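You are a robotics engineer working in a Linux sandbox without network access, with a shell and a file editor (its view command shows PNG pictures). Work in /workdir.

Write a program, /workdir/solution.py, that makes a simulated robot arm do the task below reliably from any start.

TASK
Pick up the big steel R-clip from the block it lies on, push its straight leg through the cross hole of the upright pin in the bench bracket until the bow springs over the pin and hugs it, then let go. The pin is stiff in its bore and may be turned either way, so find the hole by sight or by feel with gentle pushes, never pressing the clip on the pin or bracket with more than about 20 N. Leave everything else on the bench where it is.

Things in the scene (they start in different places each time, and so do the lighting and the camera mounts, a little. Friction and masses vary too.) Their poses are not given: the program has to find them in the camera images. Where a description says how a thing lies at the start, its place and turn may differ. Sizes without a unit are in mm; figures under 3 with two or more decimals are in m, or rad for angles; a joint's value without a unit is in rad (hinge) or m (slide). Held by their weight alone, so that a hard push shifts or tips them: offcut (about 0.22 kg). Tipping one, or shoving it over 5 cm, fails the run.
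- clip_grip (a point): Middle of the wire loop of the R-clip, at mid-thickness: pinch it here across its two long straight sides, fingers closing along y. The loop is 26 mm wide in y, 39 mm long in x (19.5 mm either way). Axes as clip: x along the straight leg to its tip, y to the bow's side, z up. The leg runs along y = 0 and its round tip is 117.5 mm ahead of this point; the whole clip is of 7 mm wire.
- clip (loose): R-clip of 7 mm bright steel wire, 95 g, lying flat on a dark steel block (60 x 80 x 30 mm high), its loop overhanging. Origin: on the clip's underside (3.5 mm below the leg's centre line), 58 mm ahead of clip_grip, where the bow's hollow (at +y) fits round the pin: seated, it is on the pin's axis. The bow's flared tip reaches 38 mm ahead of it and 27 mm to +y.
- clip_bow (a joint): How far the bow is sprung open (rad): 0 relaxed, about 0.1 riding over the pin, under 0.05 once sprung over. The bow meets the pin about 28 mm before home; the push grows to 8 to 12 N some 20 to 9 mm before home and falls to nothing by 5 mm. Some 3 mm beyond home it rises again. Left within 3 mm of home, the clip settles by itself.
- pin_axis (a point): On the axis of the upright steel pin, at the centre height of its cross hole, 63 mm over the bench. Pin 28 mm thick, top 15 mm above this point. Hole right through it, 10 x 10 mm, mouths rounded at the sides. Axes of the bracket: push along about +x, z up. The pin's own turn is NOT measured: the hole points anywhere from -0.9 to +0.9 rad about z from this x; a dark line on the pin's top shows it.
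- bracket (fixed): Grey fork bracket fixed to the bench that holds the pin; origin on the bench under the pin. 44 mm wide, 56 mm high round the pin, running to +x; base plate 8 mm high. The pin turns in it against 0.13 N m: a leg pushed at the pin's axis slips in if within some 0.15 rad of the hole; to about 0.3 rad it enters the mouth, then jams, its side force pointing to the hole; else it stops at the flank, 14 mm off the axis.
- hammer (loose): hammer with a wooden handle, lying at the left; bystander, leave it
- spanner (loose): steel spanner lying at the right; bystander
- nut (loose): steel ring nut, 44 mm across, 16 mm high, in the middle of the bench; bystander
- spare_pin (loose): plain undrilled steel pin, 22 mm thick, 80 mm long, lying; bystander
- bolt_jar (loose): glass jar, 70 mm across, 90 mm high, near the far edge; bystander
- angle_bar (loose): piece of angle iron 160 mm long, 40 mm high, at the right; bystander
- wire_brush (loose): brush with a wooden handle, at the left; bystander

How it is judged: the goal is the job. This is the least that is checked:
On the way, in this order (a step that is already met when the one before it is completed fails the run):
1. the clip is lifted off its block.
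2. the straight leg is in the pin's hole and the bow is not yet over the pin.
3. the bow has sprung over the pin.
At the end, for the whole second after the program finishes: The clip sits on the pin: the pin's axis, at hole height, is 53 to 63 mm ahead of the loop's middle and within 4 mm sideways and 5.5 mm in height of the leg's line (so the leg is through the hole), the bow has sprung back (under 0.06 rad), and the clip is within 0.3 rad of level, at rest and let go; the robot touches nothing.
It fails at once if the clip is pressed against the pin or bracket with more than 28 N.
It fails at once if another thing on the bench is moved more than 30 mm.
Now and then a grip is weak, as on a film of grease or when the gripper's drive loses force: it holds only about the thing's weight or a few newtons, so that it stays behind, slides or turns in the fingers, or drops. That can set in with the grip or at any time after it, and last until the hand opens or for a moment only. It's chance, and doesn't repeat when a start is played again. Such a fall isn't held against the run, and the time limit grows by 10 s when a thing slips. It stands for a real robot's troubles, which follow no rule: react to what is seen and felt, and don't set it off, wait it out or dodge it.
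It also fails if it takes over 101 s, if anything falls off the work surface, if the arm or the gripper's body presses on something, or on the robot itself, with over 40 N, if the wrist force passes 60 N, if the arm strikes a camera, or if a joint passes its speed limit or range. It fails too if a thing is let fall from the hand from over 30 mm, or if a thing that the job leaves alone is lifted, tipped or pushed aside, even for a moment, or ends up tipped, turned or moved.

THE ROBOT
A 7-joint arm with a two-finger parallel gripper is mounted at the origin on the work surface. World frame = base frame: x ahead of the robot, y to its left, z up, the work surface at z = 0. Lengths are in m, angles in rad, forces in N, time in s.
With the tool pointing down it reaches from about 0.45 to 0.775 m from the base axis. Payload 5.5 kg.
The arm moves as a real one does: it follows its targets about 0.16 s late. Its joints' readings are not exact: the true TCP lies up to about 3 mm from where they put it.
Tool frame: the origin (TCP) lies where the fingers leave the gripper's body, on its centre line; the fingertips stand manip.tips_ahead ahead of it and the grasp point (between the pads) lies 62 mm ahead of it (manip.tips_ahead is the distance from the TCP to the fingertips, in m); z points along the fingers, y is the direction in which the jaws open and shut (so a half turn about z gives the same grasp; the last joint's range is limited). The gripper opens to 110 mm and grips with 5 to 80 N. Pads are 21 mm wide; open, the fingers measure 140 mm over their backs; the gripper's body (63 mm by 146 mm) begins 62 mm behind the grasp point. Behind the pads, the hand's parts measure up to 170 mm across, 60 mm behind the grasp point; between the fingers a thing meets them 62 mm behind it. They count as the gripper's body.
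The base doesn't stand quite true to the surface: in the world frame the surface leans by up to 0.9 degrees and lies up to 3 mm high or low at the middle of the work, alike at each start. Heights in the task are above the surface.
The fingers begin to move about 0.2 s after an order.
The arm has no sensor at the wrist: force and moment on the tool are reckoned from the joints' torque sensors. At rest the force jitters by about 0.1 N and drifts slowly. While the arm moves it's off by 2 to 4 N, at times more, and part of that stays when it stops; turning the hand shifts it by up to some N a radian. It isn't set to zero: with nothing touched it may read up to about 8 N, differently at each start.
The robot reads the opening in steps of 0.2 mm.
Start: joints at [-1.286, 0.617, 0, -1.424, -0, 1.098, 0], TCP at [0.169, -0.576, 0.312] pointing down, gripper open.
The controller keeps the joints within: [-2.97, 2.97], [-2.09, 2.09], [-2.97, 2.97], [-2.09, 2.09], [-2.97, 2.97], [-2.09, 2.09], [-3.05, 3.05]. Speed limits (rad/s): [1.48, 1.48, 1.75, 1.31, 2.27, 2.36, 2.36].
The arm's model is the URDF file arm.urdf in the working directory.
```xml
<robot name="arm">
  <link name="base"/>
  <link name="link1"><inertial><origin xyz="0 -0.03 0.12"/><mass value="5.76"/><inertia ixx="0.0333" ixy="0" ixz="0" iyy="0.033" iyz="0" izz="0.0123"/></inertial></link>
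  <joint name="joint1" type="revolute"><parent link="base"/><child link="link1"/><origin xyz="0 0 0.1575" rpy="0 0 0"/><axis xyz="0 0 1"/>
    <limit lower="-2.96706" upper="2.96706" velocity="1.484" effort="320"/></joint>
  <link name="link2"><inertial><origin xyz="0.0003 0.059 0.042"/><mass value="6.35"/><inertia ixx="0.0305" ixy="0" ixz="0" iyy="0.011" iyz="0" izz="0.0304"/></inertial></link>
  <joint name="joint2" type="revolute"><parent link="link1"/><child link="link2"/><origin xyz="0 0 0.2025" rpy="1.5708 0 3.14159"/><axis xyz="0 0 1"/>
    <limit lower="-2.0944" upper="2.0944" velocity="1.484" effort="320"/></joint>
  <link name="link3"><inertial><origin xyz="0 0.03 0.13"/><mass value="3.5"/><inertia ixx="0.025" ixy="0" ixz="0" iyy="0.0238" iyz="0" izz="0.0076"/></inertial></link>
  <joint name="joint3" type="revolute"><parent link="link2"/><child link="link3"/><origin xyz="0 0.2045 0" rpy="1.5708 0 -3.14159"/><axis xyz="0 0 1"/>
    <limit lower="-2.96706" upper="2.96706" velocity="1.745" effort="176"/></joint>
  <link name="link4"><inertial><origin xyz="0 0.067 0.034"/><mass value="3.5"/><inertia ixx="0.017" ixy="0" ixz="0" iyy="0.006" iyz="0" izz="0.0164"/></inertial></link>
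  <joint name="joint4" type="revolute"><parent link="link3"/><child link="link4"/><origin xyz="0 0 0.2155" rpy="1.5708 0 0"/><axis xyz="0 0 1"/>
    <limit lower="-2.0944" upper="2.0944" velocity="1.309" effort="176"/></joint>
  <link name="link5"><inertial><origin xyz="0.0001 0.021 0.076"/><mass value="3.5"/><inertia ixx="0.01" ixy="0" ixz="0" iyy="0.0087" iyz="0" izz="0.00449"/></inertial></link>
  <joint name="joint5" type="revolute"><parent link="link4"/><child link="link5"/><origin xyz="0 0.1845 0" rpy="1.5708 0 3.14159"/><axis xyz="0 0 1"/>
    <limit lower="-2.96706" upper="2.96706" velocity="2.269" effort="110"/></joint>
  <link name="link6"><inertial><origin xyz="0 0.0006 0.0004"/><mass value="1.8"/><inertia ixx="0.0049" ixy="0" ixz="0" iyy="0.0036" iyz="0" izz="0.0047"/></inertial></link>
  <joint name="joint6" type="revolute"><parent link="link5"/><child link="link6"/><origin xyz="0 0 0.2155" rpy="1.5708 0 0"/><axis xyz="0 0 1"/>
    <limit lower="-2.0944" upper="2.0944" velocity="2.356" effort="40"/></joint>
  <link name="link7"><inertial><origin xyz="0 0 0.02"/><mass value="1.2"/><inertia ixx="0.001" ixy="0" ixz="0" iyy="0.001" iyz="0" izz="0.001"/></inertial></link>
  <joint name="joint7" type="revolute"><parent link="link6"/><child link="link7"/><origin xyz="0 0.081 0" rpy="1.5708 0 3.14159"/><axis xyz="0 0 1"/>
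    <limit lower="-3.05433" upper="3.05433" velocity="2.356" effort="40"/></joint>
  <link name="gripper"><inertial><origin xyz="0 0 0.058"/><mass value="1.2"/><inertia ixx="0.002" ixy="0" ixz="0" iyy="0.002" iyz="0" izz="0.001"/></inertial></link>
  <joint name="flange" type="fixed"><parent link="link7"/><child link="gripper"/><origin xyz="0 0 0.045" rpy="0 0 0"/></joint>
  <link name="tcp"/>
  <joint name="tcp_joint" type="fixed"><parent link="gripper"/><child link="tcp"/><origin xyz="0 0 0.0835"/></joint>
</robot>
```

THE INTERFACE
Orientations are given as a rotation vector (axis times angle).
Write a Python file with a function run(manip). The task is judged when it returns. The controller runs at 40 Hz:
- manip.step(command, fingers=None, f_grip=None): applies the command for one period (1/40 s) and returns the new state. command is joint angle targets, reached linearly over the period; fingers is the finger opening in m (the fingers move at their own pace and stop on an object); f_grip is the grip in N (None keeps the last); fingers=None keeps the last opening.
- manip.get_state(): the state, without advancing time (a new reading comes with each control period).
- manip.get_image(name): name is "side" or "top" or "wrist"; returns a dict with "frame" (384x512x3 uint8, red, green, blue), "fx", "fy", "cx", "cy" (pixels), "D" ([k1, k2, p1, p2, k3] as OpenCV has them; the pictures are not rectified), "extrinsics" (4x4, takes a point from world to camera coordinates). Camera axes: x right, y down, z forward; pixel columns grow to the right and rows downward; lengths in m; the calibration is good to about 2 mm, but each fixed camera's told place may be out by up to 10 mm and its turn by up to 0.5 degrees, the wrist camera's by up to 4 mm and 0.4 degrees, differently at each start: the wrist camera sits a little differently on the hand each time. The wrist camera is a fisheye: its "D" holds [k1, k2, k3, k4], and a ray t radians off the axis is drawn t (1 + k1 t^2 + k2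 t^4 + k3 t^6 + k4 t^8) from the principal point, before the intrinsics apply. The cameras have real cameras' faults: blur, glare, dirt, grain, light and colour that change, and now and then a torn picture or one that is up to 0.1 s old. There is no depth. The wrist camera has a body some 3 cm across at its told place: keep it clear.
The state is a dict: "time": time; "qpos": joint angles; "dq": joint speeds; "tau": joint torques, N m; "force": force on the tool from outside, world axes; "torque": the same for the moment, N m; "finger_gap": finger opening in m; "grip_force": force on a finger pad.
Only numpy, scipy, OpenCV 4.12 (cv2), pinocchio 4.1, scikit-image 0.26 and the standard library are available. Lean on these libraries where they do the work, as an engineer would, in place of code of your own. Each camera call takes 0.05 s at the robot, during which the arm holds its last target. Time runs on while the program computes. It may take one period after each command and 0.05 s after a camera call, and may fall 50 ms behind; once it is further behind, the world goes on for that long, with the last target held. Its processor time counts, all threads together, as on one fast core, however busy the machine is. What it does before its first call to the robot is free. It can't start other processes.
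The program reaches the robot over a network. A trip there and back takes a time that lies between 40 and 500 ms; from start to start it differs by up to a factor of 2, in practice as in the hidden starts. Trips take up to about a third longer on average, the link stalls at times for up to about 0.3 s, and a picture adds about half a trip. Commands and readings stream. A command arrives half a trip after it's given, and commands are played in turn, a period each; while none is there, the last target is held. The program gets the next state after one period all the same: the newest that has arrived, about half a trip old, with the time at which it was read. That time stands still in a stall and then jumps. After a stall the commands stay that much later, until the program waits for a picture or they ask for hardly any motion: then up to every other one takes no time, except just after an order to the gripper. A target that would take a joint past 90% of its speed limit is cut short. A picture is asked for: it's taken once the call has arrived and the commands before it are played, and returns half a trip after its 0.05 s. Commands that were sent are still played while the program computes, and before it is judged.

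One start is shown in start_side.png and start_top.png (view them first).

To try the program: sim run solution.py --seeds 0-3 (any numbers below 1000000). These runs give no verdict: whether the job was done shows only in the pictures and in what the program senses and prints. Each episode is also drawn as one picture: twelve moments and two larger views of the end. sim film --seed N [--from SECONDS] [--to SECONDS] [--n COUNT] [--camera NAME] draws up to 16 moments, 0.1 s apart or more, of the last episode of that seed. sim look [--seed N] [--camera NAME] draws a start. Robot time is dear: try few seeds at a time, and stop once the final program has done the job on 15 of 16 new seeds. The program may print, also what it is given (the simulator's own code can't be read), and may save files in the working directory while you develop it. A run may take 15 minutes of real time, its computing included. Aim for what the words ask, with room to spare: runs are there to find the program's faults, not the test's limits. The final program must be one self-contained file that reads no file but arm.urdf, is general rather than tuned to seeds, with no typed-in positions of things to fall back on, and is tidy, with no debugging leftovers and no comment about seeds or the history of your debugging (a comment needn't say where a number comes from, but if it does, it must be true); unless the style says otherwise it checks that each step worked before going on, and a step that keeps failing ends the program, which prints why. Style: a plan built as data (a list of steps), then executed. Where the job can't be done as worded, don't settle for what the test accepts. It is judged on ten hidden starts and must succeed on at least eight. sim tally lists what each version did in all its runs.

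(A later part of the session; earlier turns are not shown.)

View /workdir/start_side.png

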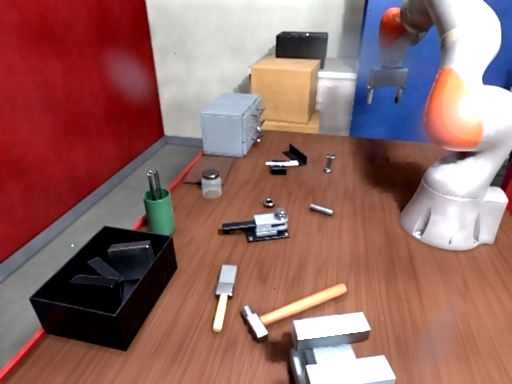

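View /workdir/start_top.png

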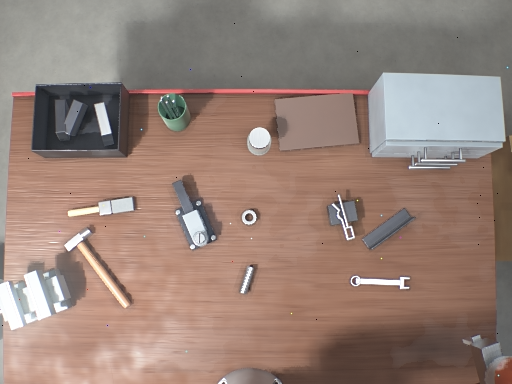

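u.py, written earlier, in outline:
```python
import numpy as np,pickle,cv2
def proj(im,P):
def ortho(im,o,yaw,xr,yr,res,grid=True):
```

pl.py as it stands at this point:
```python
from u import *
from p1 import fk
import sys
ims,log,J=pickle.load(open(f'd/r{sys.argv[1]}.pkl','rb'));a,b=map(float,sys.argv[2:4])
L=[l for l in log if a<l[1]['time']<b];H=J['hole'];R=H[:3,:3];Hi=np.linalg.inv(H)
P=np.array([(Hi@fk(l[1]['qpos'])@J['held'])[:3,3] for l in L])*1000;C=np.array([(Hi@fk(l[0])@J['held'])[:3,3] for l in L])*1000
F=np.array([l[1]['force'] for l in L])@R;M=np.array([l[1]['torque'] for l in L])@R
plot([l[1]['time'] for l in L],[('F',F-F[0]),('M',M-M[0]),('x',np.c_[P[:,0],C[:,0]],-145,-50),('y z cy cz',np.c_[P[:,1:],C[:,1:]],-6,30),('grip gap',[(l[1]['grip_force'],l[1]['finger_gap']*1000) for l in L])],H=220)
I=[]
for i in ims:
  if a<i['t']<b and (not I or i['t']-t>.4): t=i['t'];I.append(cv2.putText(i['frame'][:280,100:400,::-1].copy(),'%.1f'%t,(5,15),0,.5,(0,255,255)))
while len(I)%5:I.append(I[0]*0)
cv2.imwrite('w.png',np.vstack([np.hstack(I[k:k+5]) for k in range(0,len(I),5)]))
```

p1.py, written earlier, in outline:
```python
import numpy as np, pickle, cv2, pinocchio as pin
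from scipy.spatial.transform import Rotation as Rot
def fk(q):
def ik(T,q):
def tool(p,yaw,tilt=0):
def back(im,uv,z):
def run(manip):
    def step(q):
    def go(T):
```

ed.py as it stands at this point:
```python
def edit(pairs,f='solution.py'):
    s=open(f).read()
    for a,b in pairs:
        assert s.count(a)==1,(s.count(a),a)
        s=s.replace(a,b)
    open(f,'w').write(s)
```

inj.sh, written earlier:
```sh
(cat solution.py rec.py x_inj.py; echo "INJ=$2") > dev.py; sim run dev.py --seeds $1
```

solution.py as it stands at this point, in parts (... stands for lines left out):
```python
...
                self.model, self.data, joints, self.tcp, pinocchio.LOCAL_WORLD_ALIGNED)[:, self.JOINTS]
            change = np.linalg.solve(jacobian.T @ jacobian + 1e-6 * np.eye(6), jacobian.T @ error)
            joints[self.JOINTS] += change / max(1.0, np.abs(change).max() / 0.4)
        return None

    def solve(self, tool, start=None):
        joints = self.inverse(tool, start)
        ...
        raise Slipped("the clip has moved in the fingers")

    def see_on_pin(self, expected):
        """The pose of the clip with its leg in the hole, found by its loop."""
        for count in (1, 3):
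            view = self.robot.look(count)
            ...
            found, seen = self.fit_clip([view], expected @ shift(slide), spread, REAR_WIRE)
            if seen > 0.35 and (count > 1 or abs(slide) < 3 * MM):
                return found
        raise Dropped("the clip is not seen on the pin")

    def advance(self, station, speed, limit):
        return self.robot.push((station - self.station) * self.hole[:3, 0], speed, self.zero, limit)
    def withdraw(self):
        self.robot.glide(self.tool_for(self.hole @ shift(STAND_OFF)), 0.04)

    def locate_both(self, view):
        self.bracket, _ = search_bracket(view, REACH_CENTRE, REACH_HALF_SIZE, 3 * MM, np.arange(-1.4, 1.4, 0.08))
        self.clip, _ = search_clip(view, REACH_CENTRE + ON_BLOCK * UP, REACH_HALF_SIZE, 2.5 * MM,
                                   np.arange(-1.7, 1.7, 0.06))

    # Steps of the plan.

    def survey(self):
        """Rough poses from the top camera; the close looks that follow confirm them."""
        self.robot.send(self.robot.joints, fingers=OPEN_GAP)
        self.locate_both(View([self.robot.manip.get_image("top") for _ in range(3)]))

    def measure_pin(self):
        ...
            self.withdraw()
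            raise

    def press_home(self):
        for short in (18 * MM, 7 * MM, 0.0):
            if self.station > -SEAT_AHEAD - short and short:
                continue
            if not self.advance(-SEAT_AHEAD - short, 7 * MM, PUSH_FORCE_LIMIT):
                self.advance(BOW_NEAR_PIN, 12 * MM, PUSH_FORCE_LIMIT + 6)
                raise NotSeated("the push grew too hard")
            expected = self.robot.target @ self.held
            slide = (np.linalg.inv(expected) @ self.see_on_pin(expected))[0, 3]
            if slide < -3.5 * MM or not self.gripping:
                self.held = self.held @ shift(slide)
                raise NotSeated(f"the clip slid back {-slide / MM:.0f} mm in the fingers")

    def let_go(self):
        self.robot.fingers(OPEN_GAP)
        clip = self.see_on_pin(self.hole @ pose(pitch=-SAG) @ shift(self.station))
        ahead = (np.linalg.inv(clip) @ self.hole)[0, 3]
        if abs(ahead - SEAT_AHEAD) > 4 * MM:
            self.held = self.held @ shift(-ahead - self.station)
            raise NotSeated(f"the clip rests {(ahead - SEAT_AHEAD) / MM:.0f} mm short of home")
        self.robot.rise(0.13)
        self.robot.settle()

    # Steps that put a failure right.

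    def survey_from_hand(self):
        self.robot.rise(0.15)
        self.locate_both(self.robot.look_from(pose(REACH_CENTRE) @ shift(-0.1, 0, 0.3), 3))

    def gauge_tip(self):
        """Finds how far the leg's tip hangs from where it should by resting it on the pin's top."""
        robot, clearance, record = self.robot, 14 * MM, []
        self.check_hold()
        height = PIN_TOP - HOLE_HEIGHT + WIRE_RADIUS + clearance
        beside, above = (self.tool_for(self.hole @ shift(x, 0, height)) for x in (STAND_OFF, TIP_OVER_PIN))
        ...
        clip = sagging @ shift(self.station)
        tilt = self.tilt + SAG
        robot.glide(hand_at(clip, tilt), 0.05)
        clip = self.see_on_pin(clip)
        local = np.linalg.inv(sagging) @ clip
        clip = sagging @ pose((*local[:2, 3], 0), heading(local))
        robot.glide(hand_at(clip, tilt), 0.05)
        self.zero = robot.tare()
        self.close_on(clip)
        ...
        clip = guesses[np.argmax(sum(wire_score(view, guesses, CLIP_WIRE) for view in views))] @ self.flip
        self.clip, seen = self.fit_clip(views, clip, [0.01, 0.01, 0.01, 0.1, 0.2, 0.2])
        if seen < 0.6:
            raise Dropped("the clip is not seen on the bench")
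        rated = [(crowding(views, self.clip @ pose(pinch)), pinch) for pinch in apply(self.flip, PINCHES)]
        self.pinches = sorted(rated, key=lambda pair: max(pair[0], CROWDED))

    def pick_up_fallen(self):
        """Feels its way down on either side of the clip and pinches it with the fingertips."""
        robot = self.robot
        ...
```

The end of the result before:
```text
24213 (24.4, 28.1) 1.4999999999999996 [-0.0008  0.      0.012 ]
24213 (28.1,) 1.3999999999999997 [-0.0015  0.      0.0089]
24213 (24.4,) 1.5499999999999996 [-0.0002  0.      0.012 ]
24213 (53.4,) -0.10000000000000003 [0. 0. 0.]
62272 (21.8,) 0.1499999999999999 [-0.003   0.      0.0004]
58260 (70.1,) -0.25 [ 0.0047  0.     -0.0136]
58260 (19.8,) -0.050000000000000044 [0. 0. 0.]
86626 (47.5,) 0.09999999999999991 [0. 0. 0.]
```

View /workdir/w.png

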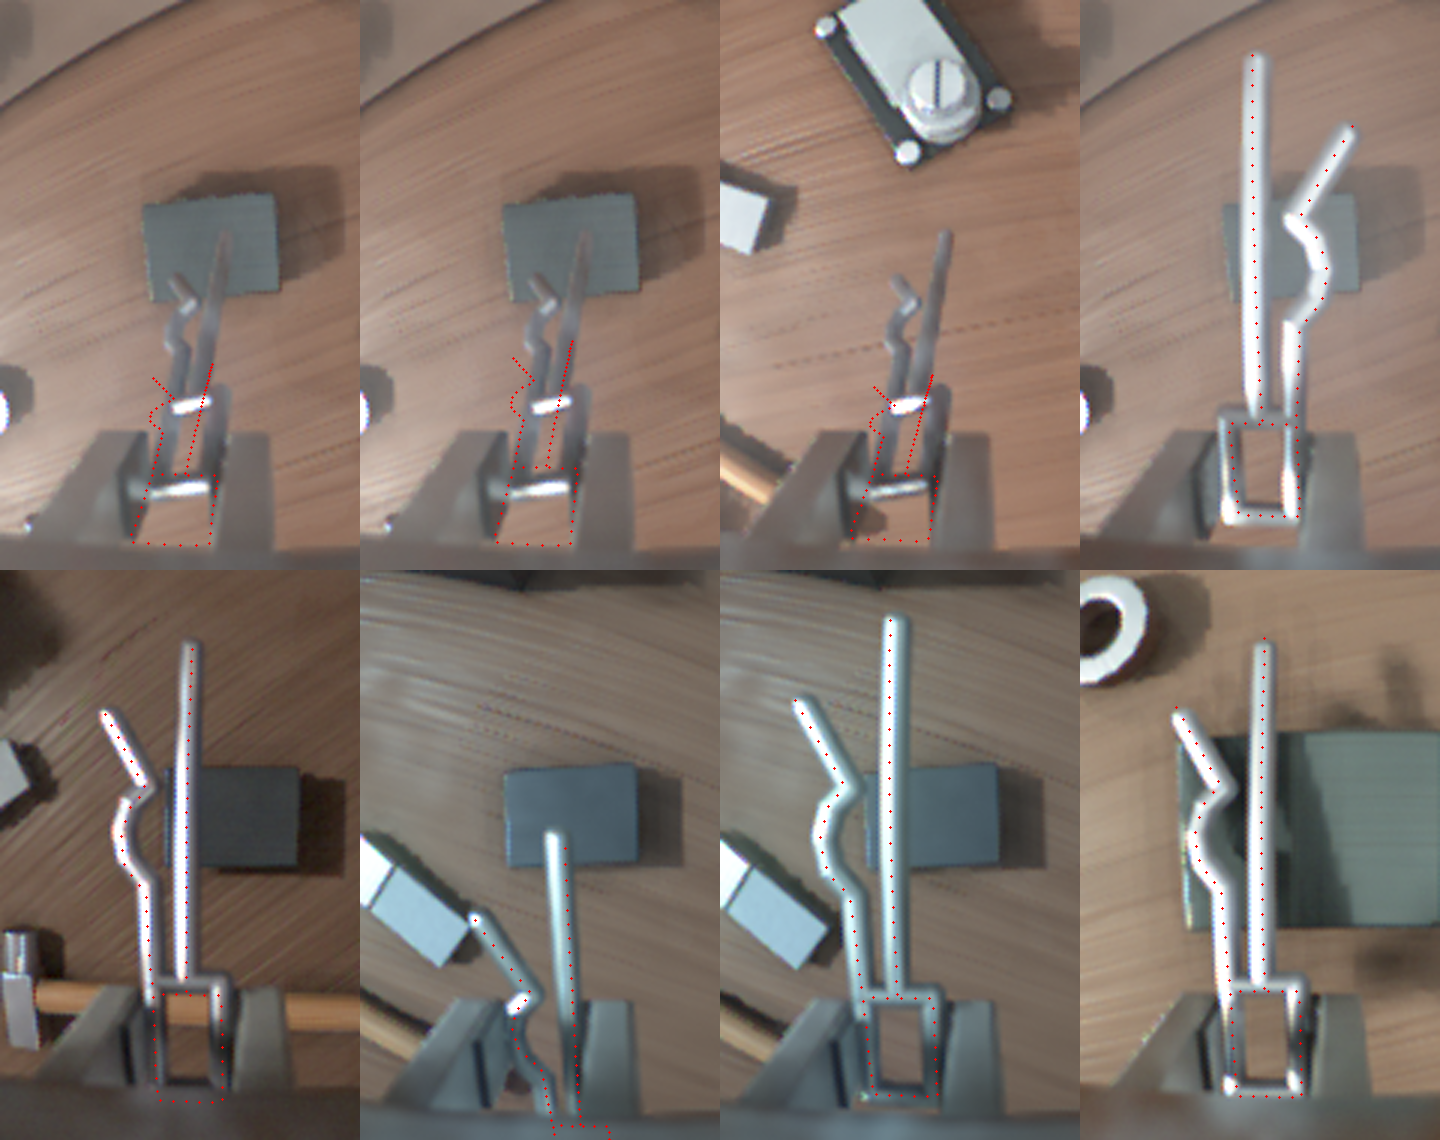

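```bash
cd /workdir; cat > g.py <<'E'
from u import *
import sys
for n in sys.argv[1:]:
    ims,log,J=pickle.load(open(n,'rb'));cmd=.1;tc=0;ev=[]
    for q,s,k in log:
        if 'fingers' in k: cmd=k['fingers'];tc=s['time'];f=k.get('f_grip',60)
        if cmd==0 and s['time']>tc+.8 and s['grip_force']<.9*f: ev.append((s['time'],s['grip_force']))
    if ev: print(n,'weak %.2f..%.2f n=%d min %.1f'%(ev[0][0],ev[-1][0],len(ev),min(e[1] for e in ev)))
E
cat solution.py rec.py > dev.py; sim run dev.py --seeds 100-107 > o.txt; grep -v -e picture -e printed o.txt | sed 's/(forces.*limit)//'; python g.py $(grep -o 'd/r[0-9]*.pkl' o.txt)
```

```text
seed 100: ran (80.53 s, 1.66 s of it while the program computed)
  peaks : {'wrist_N': 8.68, 'joint_speed': 0.69}
     pin [0.6346 0.1776 0.0051] n [-0.001   0.0024] turn 0.14 seen 0.88
      C(-0.8 0.2 0.0 p-0.00 ty-0.1 s0.99)  C(-0.1 0.6 -0.4 p0.00 ty0.5 s0.99)  H(-0.5 1.7 -0.0 p0.02 ty0.9 s0.99)  H(-0.4 2.0 0.0 p0.01 ty1.0 s0.99)  H(-1.0 1.1 -0.0 p0.18 ty1.5 s0.97)  H(-1.0 1.1 0.0 p0.18 ty1.5 s0.95)22.4 s: carry failed: the clip has moved in the fingers
      H(-1.1 2.8 -0.0 p0.01 ty2.4 s0.99)  C(-0.1 0.5 0.0 p-0.00 ty-0.4 s0.99)  C(-0.1 0.1 -0.3 p0.00 ty0.3 s0.98)  H(-0.2 1.4 -0.0 p0.13 ty1.8 s0.99)  H(-0.2 1.4 0.0 p0.13 ty1.8 s0.99)44.6 s: lift failed: the clip did not come up level
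      C(-0.0 0.7 0.0 p-0.00 ty0.1 s0.99)  C(-0.1 0.2 -0.3 p-0.00 ty0.3 s0.98)  H(-0.5 1.7 0.0 p0.02 ty0.6 s0.99)  H(-0.6 2.0 0.0 p0.01 ty0.8 s0.99)  H(-0.8 1.8 0.0 p0.01 ty0.5 s0.99)  H(-0.8 1.9 -0.0 p0.02 ty0.6 s0.99)  H(-0.8 1.9 0.0 p0.02 ty0.5 s0.98) aim [-0.868   0.0989] 0.011 seen 0.78
      H(-0.8 1.7 0.0 p0.03 ty0.3 s0.94)  s0.87 P(-0.2 2.5 0.8)  s0.87 P(0.1 2.6 0.7)  s0.87 P(-0.2 2.3 0.3)  s0.89 P(0.1 2.2 -2.2)79.1 s: the clip is seated on the pin and let go.
    saved d/r31732.pkl
seed 101: ran (48.08 s, 1.11 s of it while the program computed)
  peaks : {'wrist_N': 7.52, 'joint_speed': 0.69}
     pin [ 0.5758 -0.0387  0.0058] n [0.0024 0.0026] turn -0.84 seen 0.85
      C(0.1 0.5 0.0 p-0.00 ty-0.9 s1.00)  C(-0.2 0.0 -0.1 p0.00 ty0.2 s0.99)  H(-0.0 0.8 0.0 p-0.00 ty0.5 s1.00)  H(0.0 1.2 0.0 p0.00 ty0.9 s1.00)  H(-0.4 0.3 0.0 p-0.01 ty-0.7 s0.86)  H(-0.5 0.4 0.0 p-0.02 ty-1.4 s0.89)  H(-0.7 0.4 0.0 p-0.01 ty-1.3 s0.82) aim [-0.6111 -0.1385] 0.013 seen 0.70
      H(-0.2 0.4 0.0 p-0.04 ty-1.1 s0.90)  s0.81 P(-1.0 1.9 0.3)  s0.81 P(-1.1 2.2 -0.8)  s0.86 P(-1.2 1.9 -0.3)  s0.93 P(-1.5 2.3 -2.1)46.7 s: the clip is seated on the pin and let go.
    saved d/r98320.pkl
seed 102: ran (47.72 s, 1.21 s of it while the program computed)
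  peaks : {'wrist_N': 8.79, 'joint_speed': 0.69}
     pin [0.5268 0.148  0.0006] n [-0.0053  0.0003] turn 0.07 seen 0.91
      C(0.2 0.2 0.0 p-0.00 ty-0.2 s0.99)  C(-0.2 0.2 0.7 p0.00 ty0.5 s1.00)  H(0.4 1.5 -0.0 p-0.00 ty0.7 s1.00)  H(0.5 1.7 0.0 p0.01 ty0.9 s0.97)  H(0.6 1.4 0.0 p-0.00 ty0.8 s1.00)  H(0.6 1.4 0.0 p-0.00 ty0.7 s1.00)  H(0.5 1.3 0.0 p-0.00 ty0.6 s1.00) aim [-0.6076  0.3283] 0.012 seen 0.71
      H(0.5 1.1 -0.0 p0.00 ty0.4 s1.00)  s0.54 P(0.1 1.1 0.8)  s0.54 P(0.6 1.2 1.0)  s0.54 P(0.1 1.1 0.0)  s0.63 P(0.1 2.1 -0.9)46.3 s: the clip is seated on the pin and let go.
    saved d/r7750.pkl
seed 103: ran (43.75 s, 1.11 s of it while the program computed)
  peaks : {'wrist_N': 7.99, 'joint_speed': 0.69}
     pin [ 0.6149 -0.0575  0.0041] n [ 0.0002 -0.0001] turn 0.83 seen 0.92
      C(0.5 0.6 0.0 p-0.00 ty0.1 s0.99)  C(0.1 -0.0 0.1 p0.00 ty-0.1 s1.00)  H(0.6 -0.0 0.0 p0.02 ty0.9 s0.99)  H(0.8 0.1 0.0 p0.01 ty1.0 s1.00)  H(-0.2 -0.2 0.0 p-0.01 ty-0.1 s0.99)  H(-0.4 0.0 0.0 p-0.01 ty-0.5 s0.99)  H(-0.4 0.1 0.0 p-0.00 ty-0.5 s0.99) aim [-0.7712  0.1027] -0.010 seen 0.86
      H(-0.3 0.4 0.0 p-0.00 ty-0.3 s0.97)  s0.74 P(0.6 1.5 0.5)  s0.74 P(0.9 1.6 0.5)  s0.74 P(0.6 1.3 0.1)  s0.84 P(1.5 1.1 -1.6)42.4 s: the clip is seated on the pin and let go.
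    saved d/r78965.pkl
seed 104: ran (56.08 s, 1.0 s of it while the program computed)
  peaks : {'wrist_N': 8.82, 'joint_speed': 0.69}
     pin [0.597  0.1177 0.0047] n [-0.0033 -0.0002] turn 0.59 seen 0.94
      C(0.6 0.3 0.0 p0.00 ty1.1 s0.99)  C(-0.1 0.2 0.7 p-0.00 ty0.5 s0.99)  H(0.4 1.6 0.0 p0.06 ty2.5 s1.00)  H(0.4 1.9 0.0 p0.06 ty2.8 s1.00)  H(0.9 1.6 0.0 p0.06 ty2.8 s1.00)  H(0.8 1.6 0.0 p0.06 ty2.6 s1.00)  H(0.7 1.5 0.0 p0.06 ty2.3 s1.00) aim [-0.4218  0.2172] -0.007 seen 0.79
    28.8 s: thread failed: the leg does not slide into the hole
      H(0.6 0.5 0.0 p0.06 ty1.2 s1.00)  H(0.8 0.5 0.0 p-0.02 ty1.4 s1.00) aim [-0.2219 -0.1243] 0.015 seen 0.83
      H(0.9 -0.3 0.0 p-0.02 ty0.7 s1.00)  s0.67 P(0.6 0.4 0.0)  s0.67 P(1.0 0.5 -0.0)  s0.66 P(0.8 0.2 -0.3)  s0.91 P(1.6 -0.3 -0.8)54.6 s: the clip is seated on the pin and let go.
    saved d/r22947.pkl
seed 105: ran (45.34 s, 1.06 s of it while the program computed)
  peaks : {'wrist_N': 8.51, 'joint_speed': 0.69}
     pin [0.6805 0.0762 0.0059] n [0.0022 0.0014] turn -0.42 seen 0.86
      C(0.5 -0.6 0.0 p0.00 ty0.8 s0.99)  C(0.0 0.1 -0.3 p-0.00 ty0.2 s0.99)  H(-0.4 0.8 0.0 p0.02 ty0.8 s1.00)  H(-0.4 1.1 0.0 p0.01 ty1.1 s1.00)  H(-0.9 1.1 0.0 p0.03 ty1.1 s0.97)  H(-0.9 1.1 0.0 p0.02 ty0.8 s0.98)  H(-1.0 1.1 0.0 p0.02 ty0.7 s0.99) aim [-0.6967 -0.0224] 0.006 seen 0.71
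      H(-0.7 0.7 0.0 p0.02 ty0.2 s1.00)  s0.80 P(-0.5 1.5 -0.1)  s0.77 P(-0.1 1.6 0.1)  s0.77 P(-0.5 1.4 -0.5)  s0.89 P(0.3 1.0 -2.0)44.0 s: the clip is seated on the pin and let go.
    saved d/r40364.pkl
seed 106: ran (47.0 s, 1.14 s of it while the program computed)
  peaks : {'wrist_N': 8.91, 'joint_speed': 0.69}
     pin [ 0.5798 -0.1393  0.0072] n [0.0009 0.0022] turn -0.63 seen 0.84
      C(0.6 -0.6 0.0 p0.00 ty0.5 s1.00)  C(-0.4 -0.1 -0.5 p0.00 ty0.1 s1.00)  H(-0.5 0.0 0.0 p0.01 ty0.7 s1.00)  H(-0.4 0.2 0.0 p0.01 ty0.9 s1.00)  H(-0.1 0.3 0.0 p0.02 ty1.2 s0.99)  H(-0.2 0.3 0.0 p0.02 ty1.1 s1.00)  H(-0.3 0.3 -0.0 p0.02 ty0.8 s0.98) aim [-0.7519 -0.177 ] -0.009 seen 0.80
      H(-0.3 0.0 -0.0 p0.01 ty0.2 s1.00)  s0.64 P(-0.2 0.9 0.7)  s0.64 P(0.1 1.1 0.7)  s0.66 P(-0.0 0.8 0.5)  s0.87 P(0.9 -0.6 -1.6)45.6 s: the clip is seated on the pin and let go.
    saved d/r57009.pkl
seed 107: ran (50.58 s, 1.13 s of it while the program computed)
  peaks : {'wrist_N': 8.1, 'joint_speed': 0.69}
     pin [0.5438 0.2621 0.0032] n [ 0.0016 -0.0011] turn -0.71 seen 0.83
      C(0.2 0.4 0.0 p-0.00 ty0.3 s0.99)  C(-0.2 0.1 -0.2 p0.00 ty0.3 s1.00)  H(-0.1 1.2 0.0 p0.00 ty0.6 s0.99)  H(-0.2 1.5 0.0 p-0.01 ty0.5 s0.99)  H(0.1 0.7 -0.0 p0.04 ty0.5 s0.84)  H(-0.2 0.8 0.0 p0.02 ty0.0 s0.98)  H(-0.2 0.7 0.0 p0.00 ty-0.9 s1.00) aim [-0.8661 -0.209 ] -0.007 seen 0.71
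      H(-0.1 1.3 0.0 p0.03 ty-0.0 s1.00)  s0.97 P(-1.4 1.5 0.7)  s0.97 P(-1.1 1.6 0.6)  s0.99 P(-1.2 1.4 0.2)  s0.97 P(-1.7 1.5 -2.8)49.2 s: the clip is seated on the pin and let go.
    saved d/r8938.pkl
8 run
d/r31732.pkl weak 20.57..41.52 n=22 min 12.0
d/r22947.pkl weak 17.27..17.77 n=21 min 21.6
```

```bash
cd /workdir; sh inj.sh 10 "('thread',.5,99,dict(fingers=.0258,f_grip=5.))" | tee o.txt; n=$(grep -o 'd/r[0-9]*' o.txt | tr -dc 0-9); python pl.py $n 22 70; cat > pr.py <<'E'
from u import *
import p1,sys
ims,log,J=pickle.load(open(f'd/r{sys.argv[1]}.pkl','rb'))
L=[l for l in log if 20<l[1]['time']<68];Ci=np.linalg.inv(J['rest'])
plot([l[1]['time'] for l in L],[('tips',[(Ci@p1.fk(l[1]['qpos'])@[0,0,.064,1])[:3]*1000 for l in L],-60,180),('F',[l[1]['force'] for l in L]),('g',[(l[1]['grip_force'],l[1]['finger_gap']*1000) for l in L])])
E
python pr.py $n
```

View /workdir/w.png

View /workdir/m.png

```text
seed 10: ran (89.57 s, 2.85 s of it while the program computed)
  peaks (forces smoothed over 0.04 s; joint_speed as a share of its limit): {'wrist_N': 28.01, 'joint_speed': 0.69}
  printed:
     pin [0.6871 0.1583 0.0029] n [-0.0009 -0.0018] turn 0.46 seen 0.88
      C(0.5 0.3 0.0 p0.00 ty0.2 s0.99)  C(-0.2 0.0 0.1 p0.00 ty0.2 s0.99)  H(0.3 1.3 0.0 p0.01 ty0.9 s1.00)  H(0.3 1.5 0.0 p-0.00 ty0.8 s1.00)  H(0.5 1.2 0.0 p-0.01 ty0.8 s1.00)  H(0.6 1.2 0.0 p-0.01 ty0.6 s1.00)  H(0.5 1.1 0.0 p-0.01 ty0.5 s1.00) aim [-0.7534  0.0044] -0.001 seen 0.82
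    30.9 s: thread failed: the fingers are empty
      C(1.6 -0.7 -1.9 p-0.00 ty3.1 s1.00)  H(-0.5 1.6 0.0 p0.03 ty0.9 s1.00)  C(0.6 0.4 0.0 p-0.00 ty-0.0 s0.99)  C(-0.2 -0.0 0.0 p-0.00 ty0.2 s0.99)  H(0.3 1.3 0.0 p0.01 ty0.9 s1.00)  H(0.4 1.5 0.0 p-0.00 ty0.8 s1.00)  H(0.6 1.2 0.0 p-0.01 ty0.8 s1.00)  H(0.5 1.2 -0.0 p-0.01 ty0.5 s1.00)  H(0.5 1.1 -0.0 p-0.01 ty0.4 s1.00) aim [-0.0628 -0.0315] -0.005 seen 0.80
      H(0.4 1.0 0.0 p-0.01 ty0.3 s1.00)  s0.64 P(0.0 1.2 1.0)  s0.66 P(0.5 1.3 1.2)  s0.63 P(0.3 1.1 0.8)  s0.83 P(1.5 1.6 -1.8)88.2 s: the clip is seated on the pin and let go.
    saved d/r71242.pkl
seed 10 drawn, picture: /workdir/pics/film_26_10.png
1 run
```

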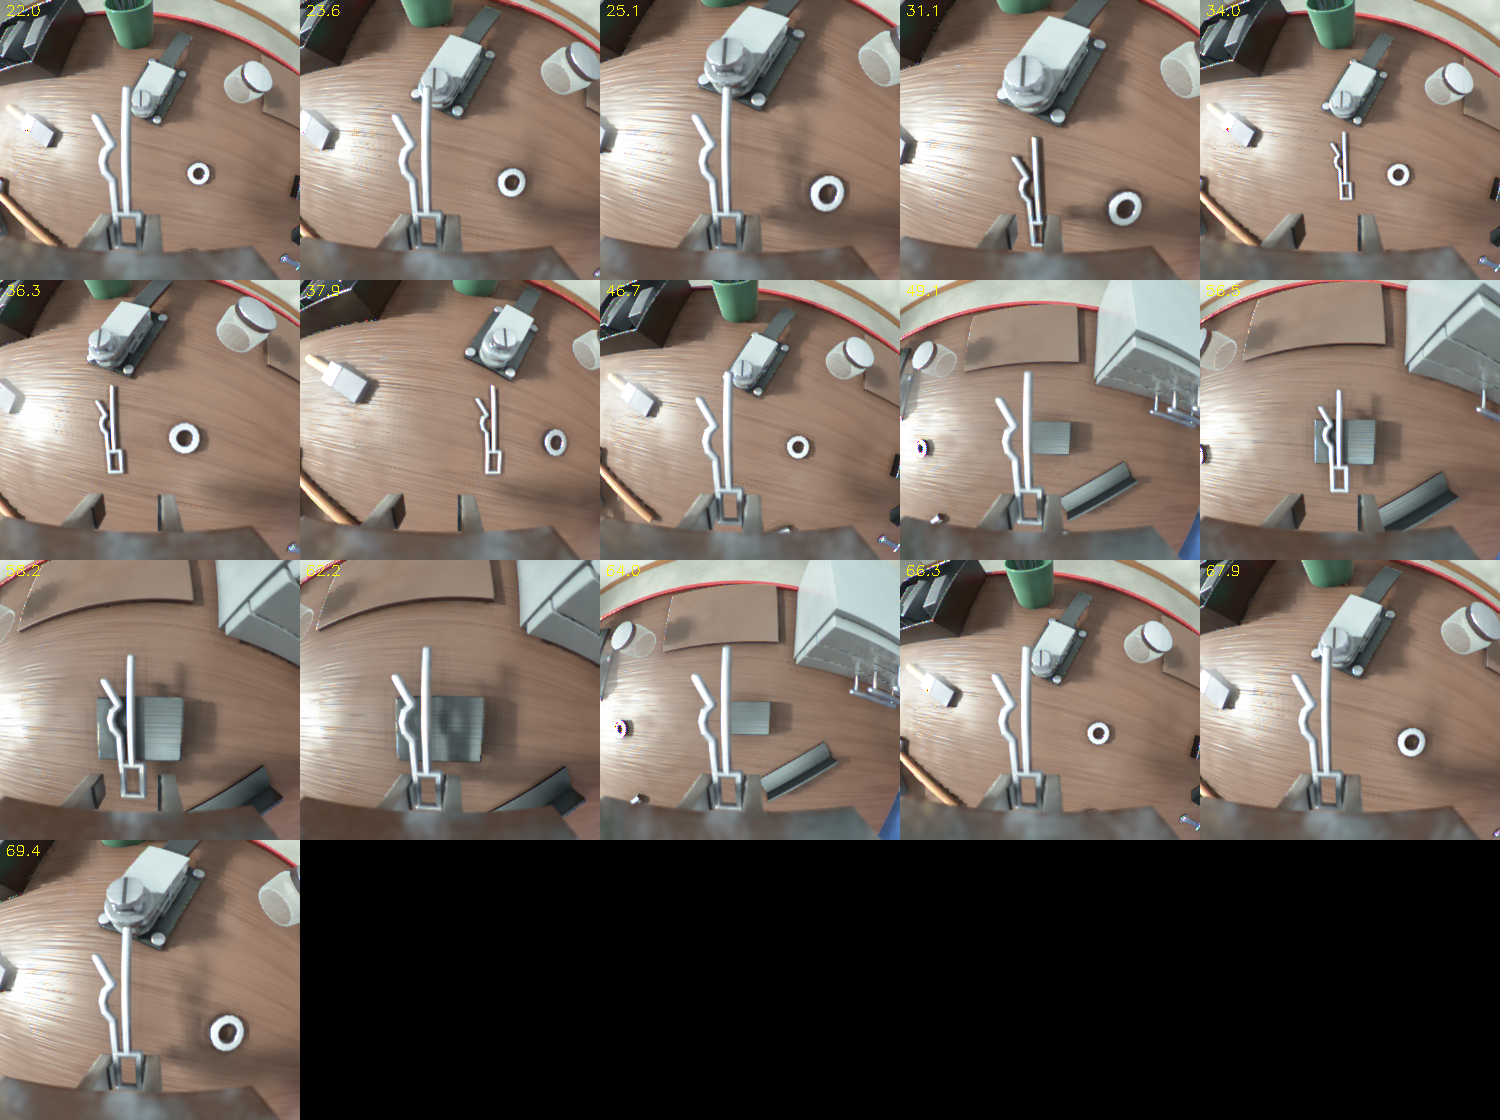

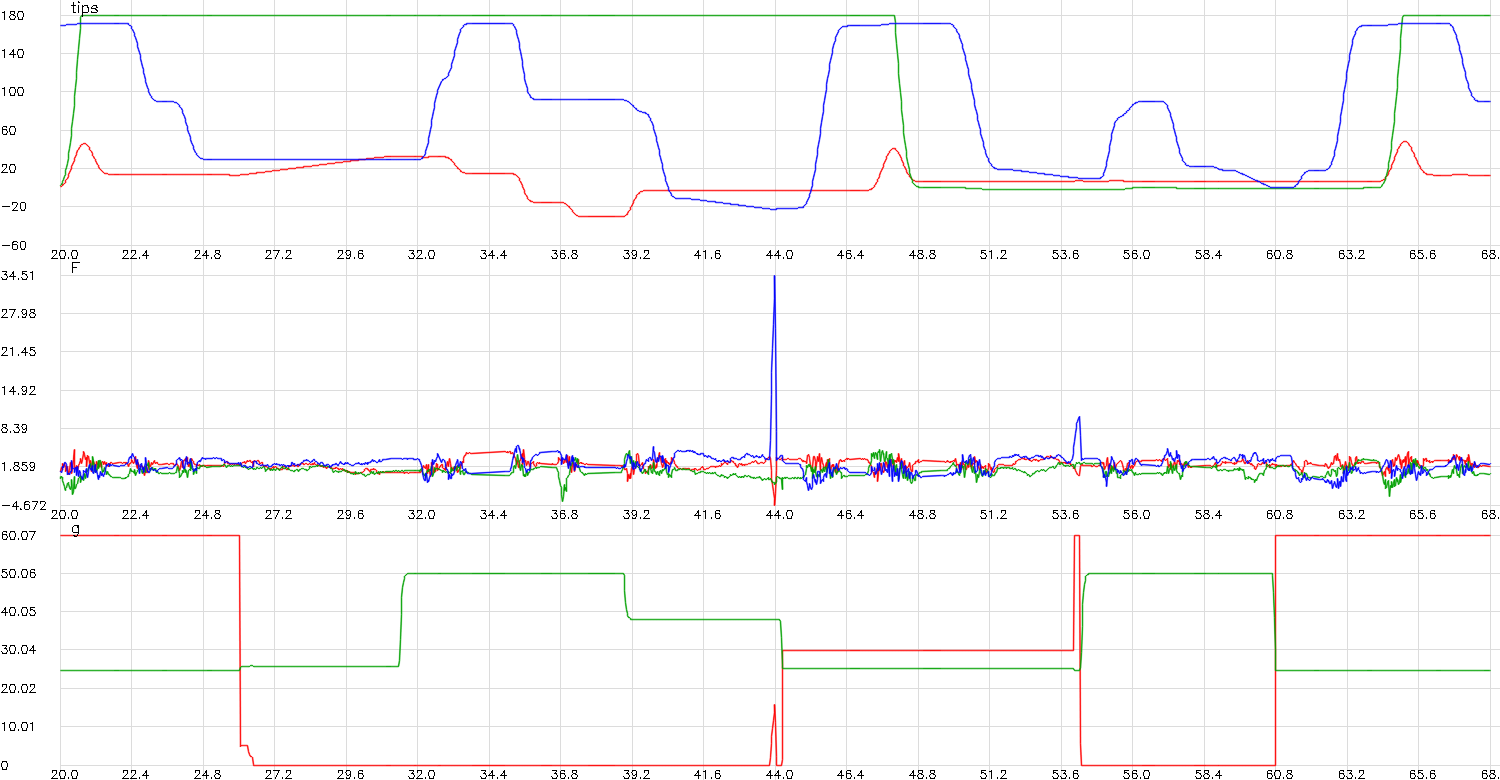

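```bash
cd /workdir; python - <<'E'
from ed import edit
s=open('solution.py').read()
a=s.index("    def press_home");b=s.index("    # Steps that put a failure right")
s=s[:a]+'''    def press_home(self):
        """Pushes the bow over the pin, stopping on the way to see that the clip keeps up with the hand."""
        stops = [stop for stop in (-SEAT_AHEAD - 18 * MM, -SEAT_AHEAD - 7 * MM) if stop > self.station]
        for stop in [*stops, -SEAT_AHEAD]:
            if not self.advance(stop, 7 * MM, PUSH_FORCE_LIMIT):
                self.advance(BOW_NEAR_PIN, 12 * MM, PUSH_FORCE_LIMIT + 6)
                raise NotSeated("the push grew too hard")
            expected = self.robot.target @ self.held
            clip = self.see_on_pin(expected)
            slide = 0.0 if clip is None else (np.linalg.inv(expected) @ clip)[0, 3]
            if slide < -3.5 * MM or not self.gripping:
                self.held = self.held @ shift(slide)
                raise NotSeated("the clip slid back in the fingers")

    def let_go(self):
        robot, start, station = self.robot, self.robot.target, self.station
        robot.fingers(OPEN_GAP)
        expected = self.hole @ pose(pitch=-SAG) @ shift(station)
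        clip = self.see_on_pin(expected)
        if clip is None:
            robot.rise(0.1)
            clip = self.see_on_pin(expected)
        if clip is None:
            raise StepFailed("the clip was pushed home and let go, but is not seen on the pin")
        ahead = (np.linalg.inv(clip) @ self.hole)[0, 3]
        if abs(ahead - SEAT_AHEAD) > 4 * MM:
            robot.glide(start)
            self.held = self.held @ shift(-ahead - station)
            raise NotSeated(f"the clip rests {(ahead - SEAT_AHEAD) / MM:.0f} mm short of home")
        robot.rise(0.13)
        robot.settle()

'''+s[b:]
a=s.index("    def locate_both");b=s.index("    # Steps of the plan")
s=s[:a]+'''    def locate_both(self, view, least_score):
        self.bracket, bracket_score = search_bracket(
            view, REACH_CENTRE, REACH_HALF_SIZE, 3 * MM, np.arange(-1.4, 1.4, 0.08))
        self.clip, clip_score = search_clip(
            view, REACH_CENTRE + ON_BLOCK * UP, REACH_HALF_SIZE, 2.5 * MM, np.arange(-1.7, 1.7, 0.06))
        if min(bracket_score, clip_score) < least_score:
            raise NotFound(f"poor matches for the bracket ({bracket_score:.2f}) or the clip ({clip_score:.2f})")

'''+s[b:]
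open('solution.py','w').write(s)
edit([
('''        raise Dropped("the clip is not seen on the pin")
''','''        return None
'''),
("found by its loop.","found by its loop; None if it is not seen."),
("for _ in range(3)]))","for _ in range(3)]), 0.4)"),
("shift(-0.1, 0, 0.3), 3))","shift(-0.1, 0, 0.3), 3), 0.25)"),
('''        clip = self.see_on_pin(clip)
''','''        clip = self.see_on_pin(clip)
        if clip is None:
            raise Dropped("the clip is not seen on the pin")
'''),
('''            raise Dropped("the clip is not seen on the bench")
''','''            raise Dropped("the clip is not seen on the bench")
        ahead, *off_leg = apply(np.linalg.inv(self.clip), self.hole[:3, 3])
        if 0 < ahead < LEG_LENGTH + PIN_RADIUS and np.hypot(*off_leg) < 8 * MM:
            raise StepFailed("the clip hangs in the pin's hole and cannot be lifted")
'''),
])
E
cat >> rec.py <<'E'
_sc=search_clip;_sb=search_bracket
def search_clip(*a):
    r=_sc(*a);print(' c%.2f'%r[1],end='');return r
def search_bracket(*a):
    r=_sb(*a);print(' b%.2f'%r[1],end='');return r
E
sh inj.sh 11 "('carry',.1,.11,dict(fingers=.02592,f_grip=5.))" | tee o.txt; n=$(grep -o 'd/r[0-9]*' o.txt | tr -dc 0-9); python pl.py $n 0 60; python pr.py $n
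```

View /workdir/w.png

View /workdir/m.png

```text
seed 11: ran (75.05 s, 1.29 s of it while the program computed)
  peaks (forces smoothed over 0.04 s; joint_speed as a share of its limit): {'wrist_N': 9.7, 'joint_speed': 0.69}
  printed:
     b0.42 c0.41 b0.70 b0.73 pin [0.464  0.0399 0.0072] n [0.0012 0.001 ] turn -0.39 seen 0.87
     c0.88  C(0.3 0.8 0.0 p0.00 ty0.1 s0.99)  C(0.1 0.1 -0.1 p-0.00 ty0.6 s0.98)  H(-0.6 1.7 0.0 p0.03 ty1.6 s0.99)  H(-0.7 1.8 0.0 p0.01 ty1.5 s0.98)  H(0.2 1.9 -0.0 p0.13 ty2.5 s1.00)  H(0.2 1.9 0.0 p0.13 ty2.5 s1.00)25.4 s: carry failed: the clip has moved in the fingers
      H(-2.3 1.7 0.0 p0.12 ty2.6 s1.00) c0.88  C(0.8 0.2 0.0 p-0.00 ty0.6 s0.99)  C(-0.0 0.0 -0.2 p-0.00 ty0.4 s0.98)  H(-0.4 1.7 0.0 p0.02 ty1.5 s1.00)  H(-0.5 1.8 0.0 p0.01 ty1.4 s1.00)  H(-0.2 2.3 0.0 p0.00 ty1.0 s1.00)  H(-0.3 2.3 -0.0 p0.00 ty1.1 s1.00)  H(-0.3 2.2 0.0 p0.01 ty1.2 s1.00) aim [-0.3969  0.2651] -0.003 seen 0.49
      H(-0.4 1.7 0.0 p0.01 ty0.5 s1.00)  s0.74 P(0.2 2.6 -0.2)  s0.73 P(0.5 2.7 -0.1)  s0.71 P(0.1 2.5 -0.4)  s0.66  s0.64 P(1.8 2.1 -0.8)73.6 s: the clip is seated on the pin and let go.
    saved d/r40962.pkl
seed 11 drawn, picture: /workdir/pics/film_27_11.png
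1 run
```

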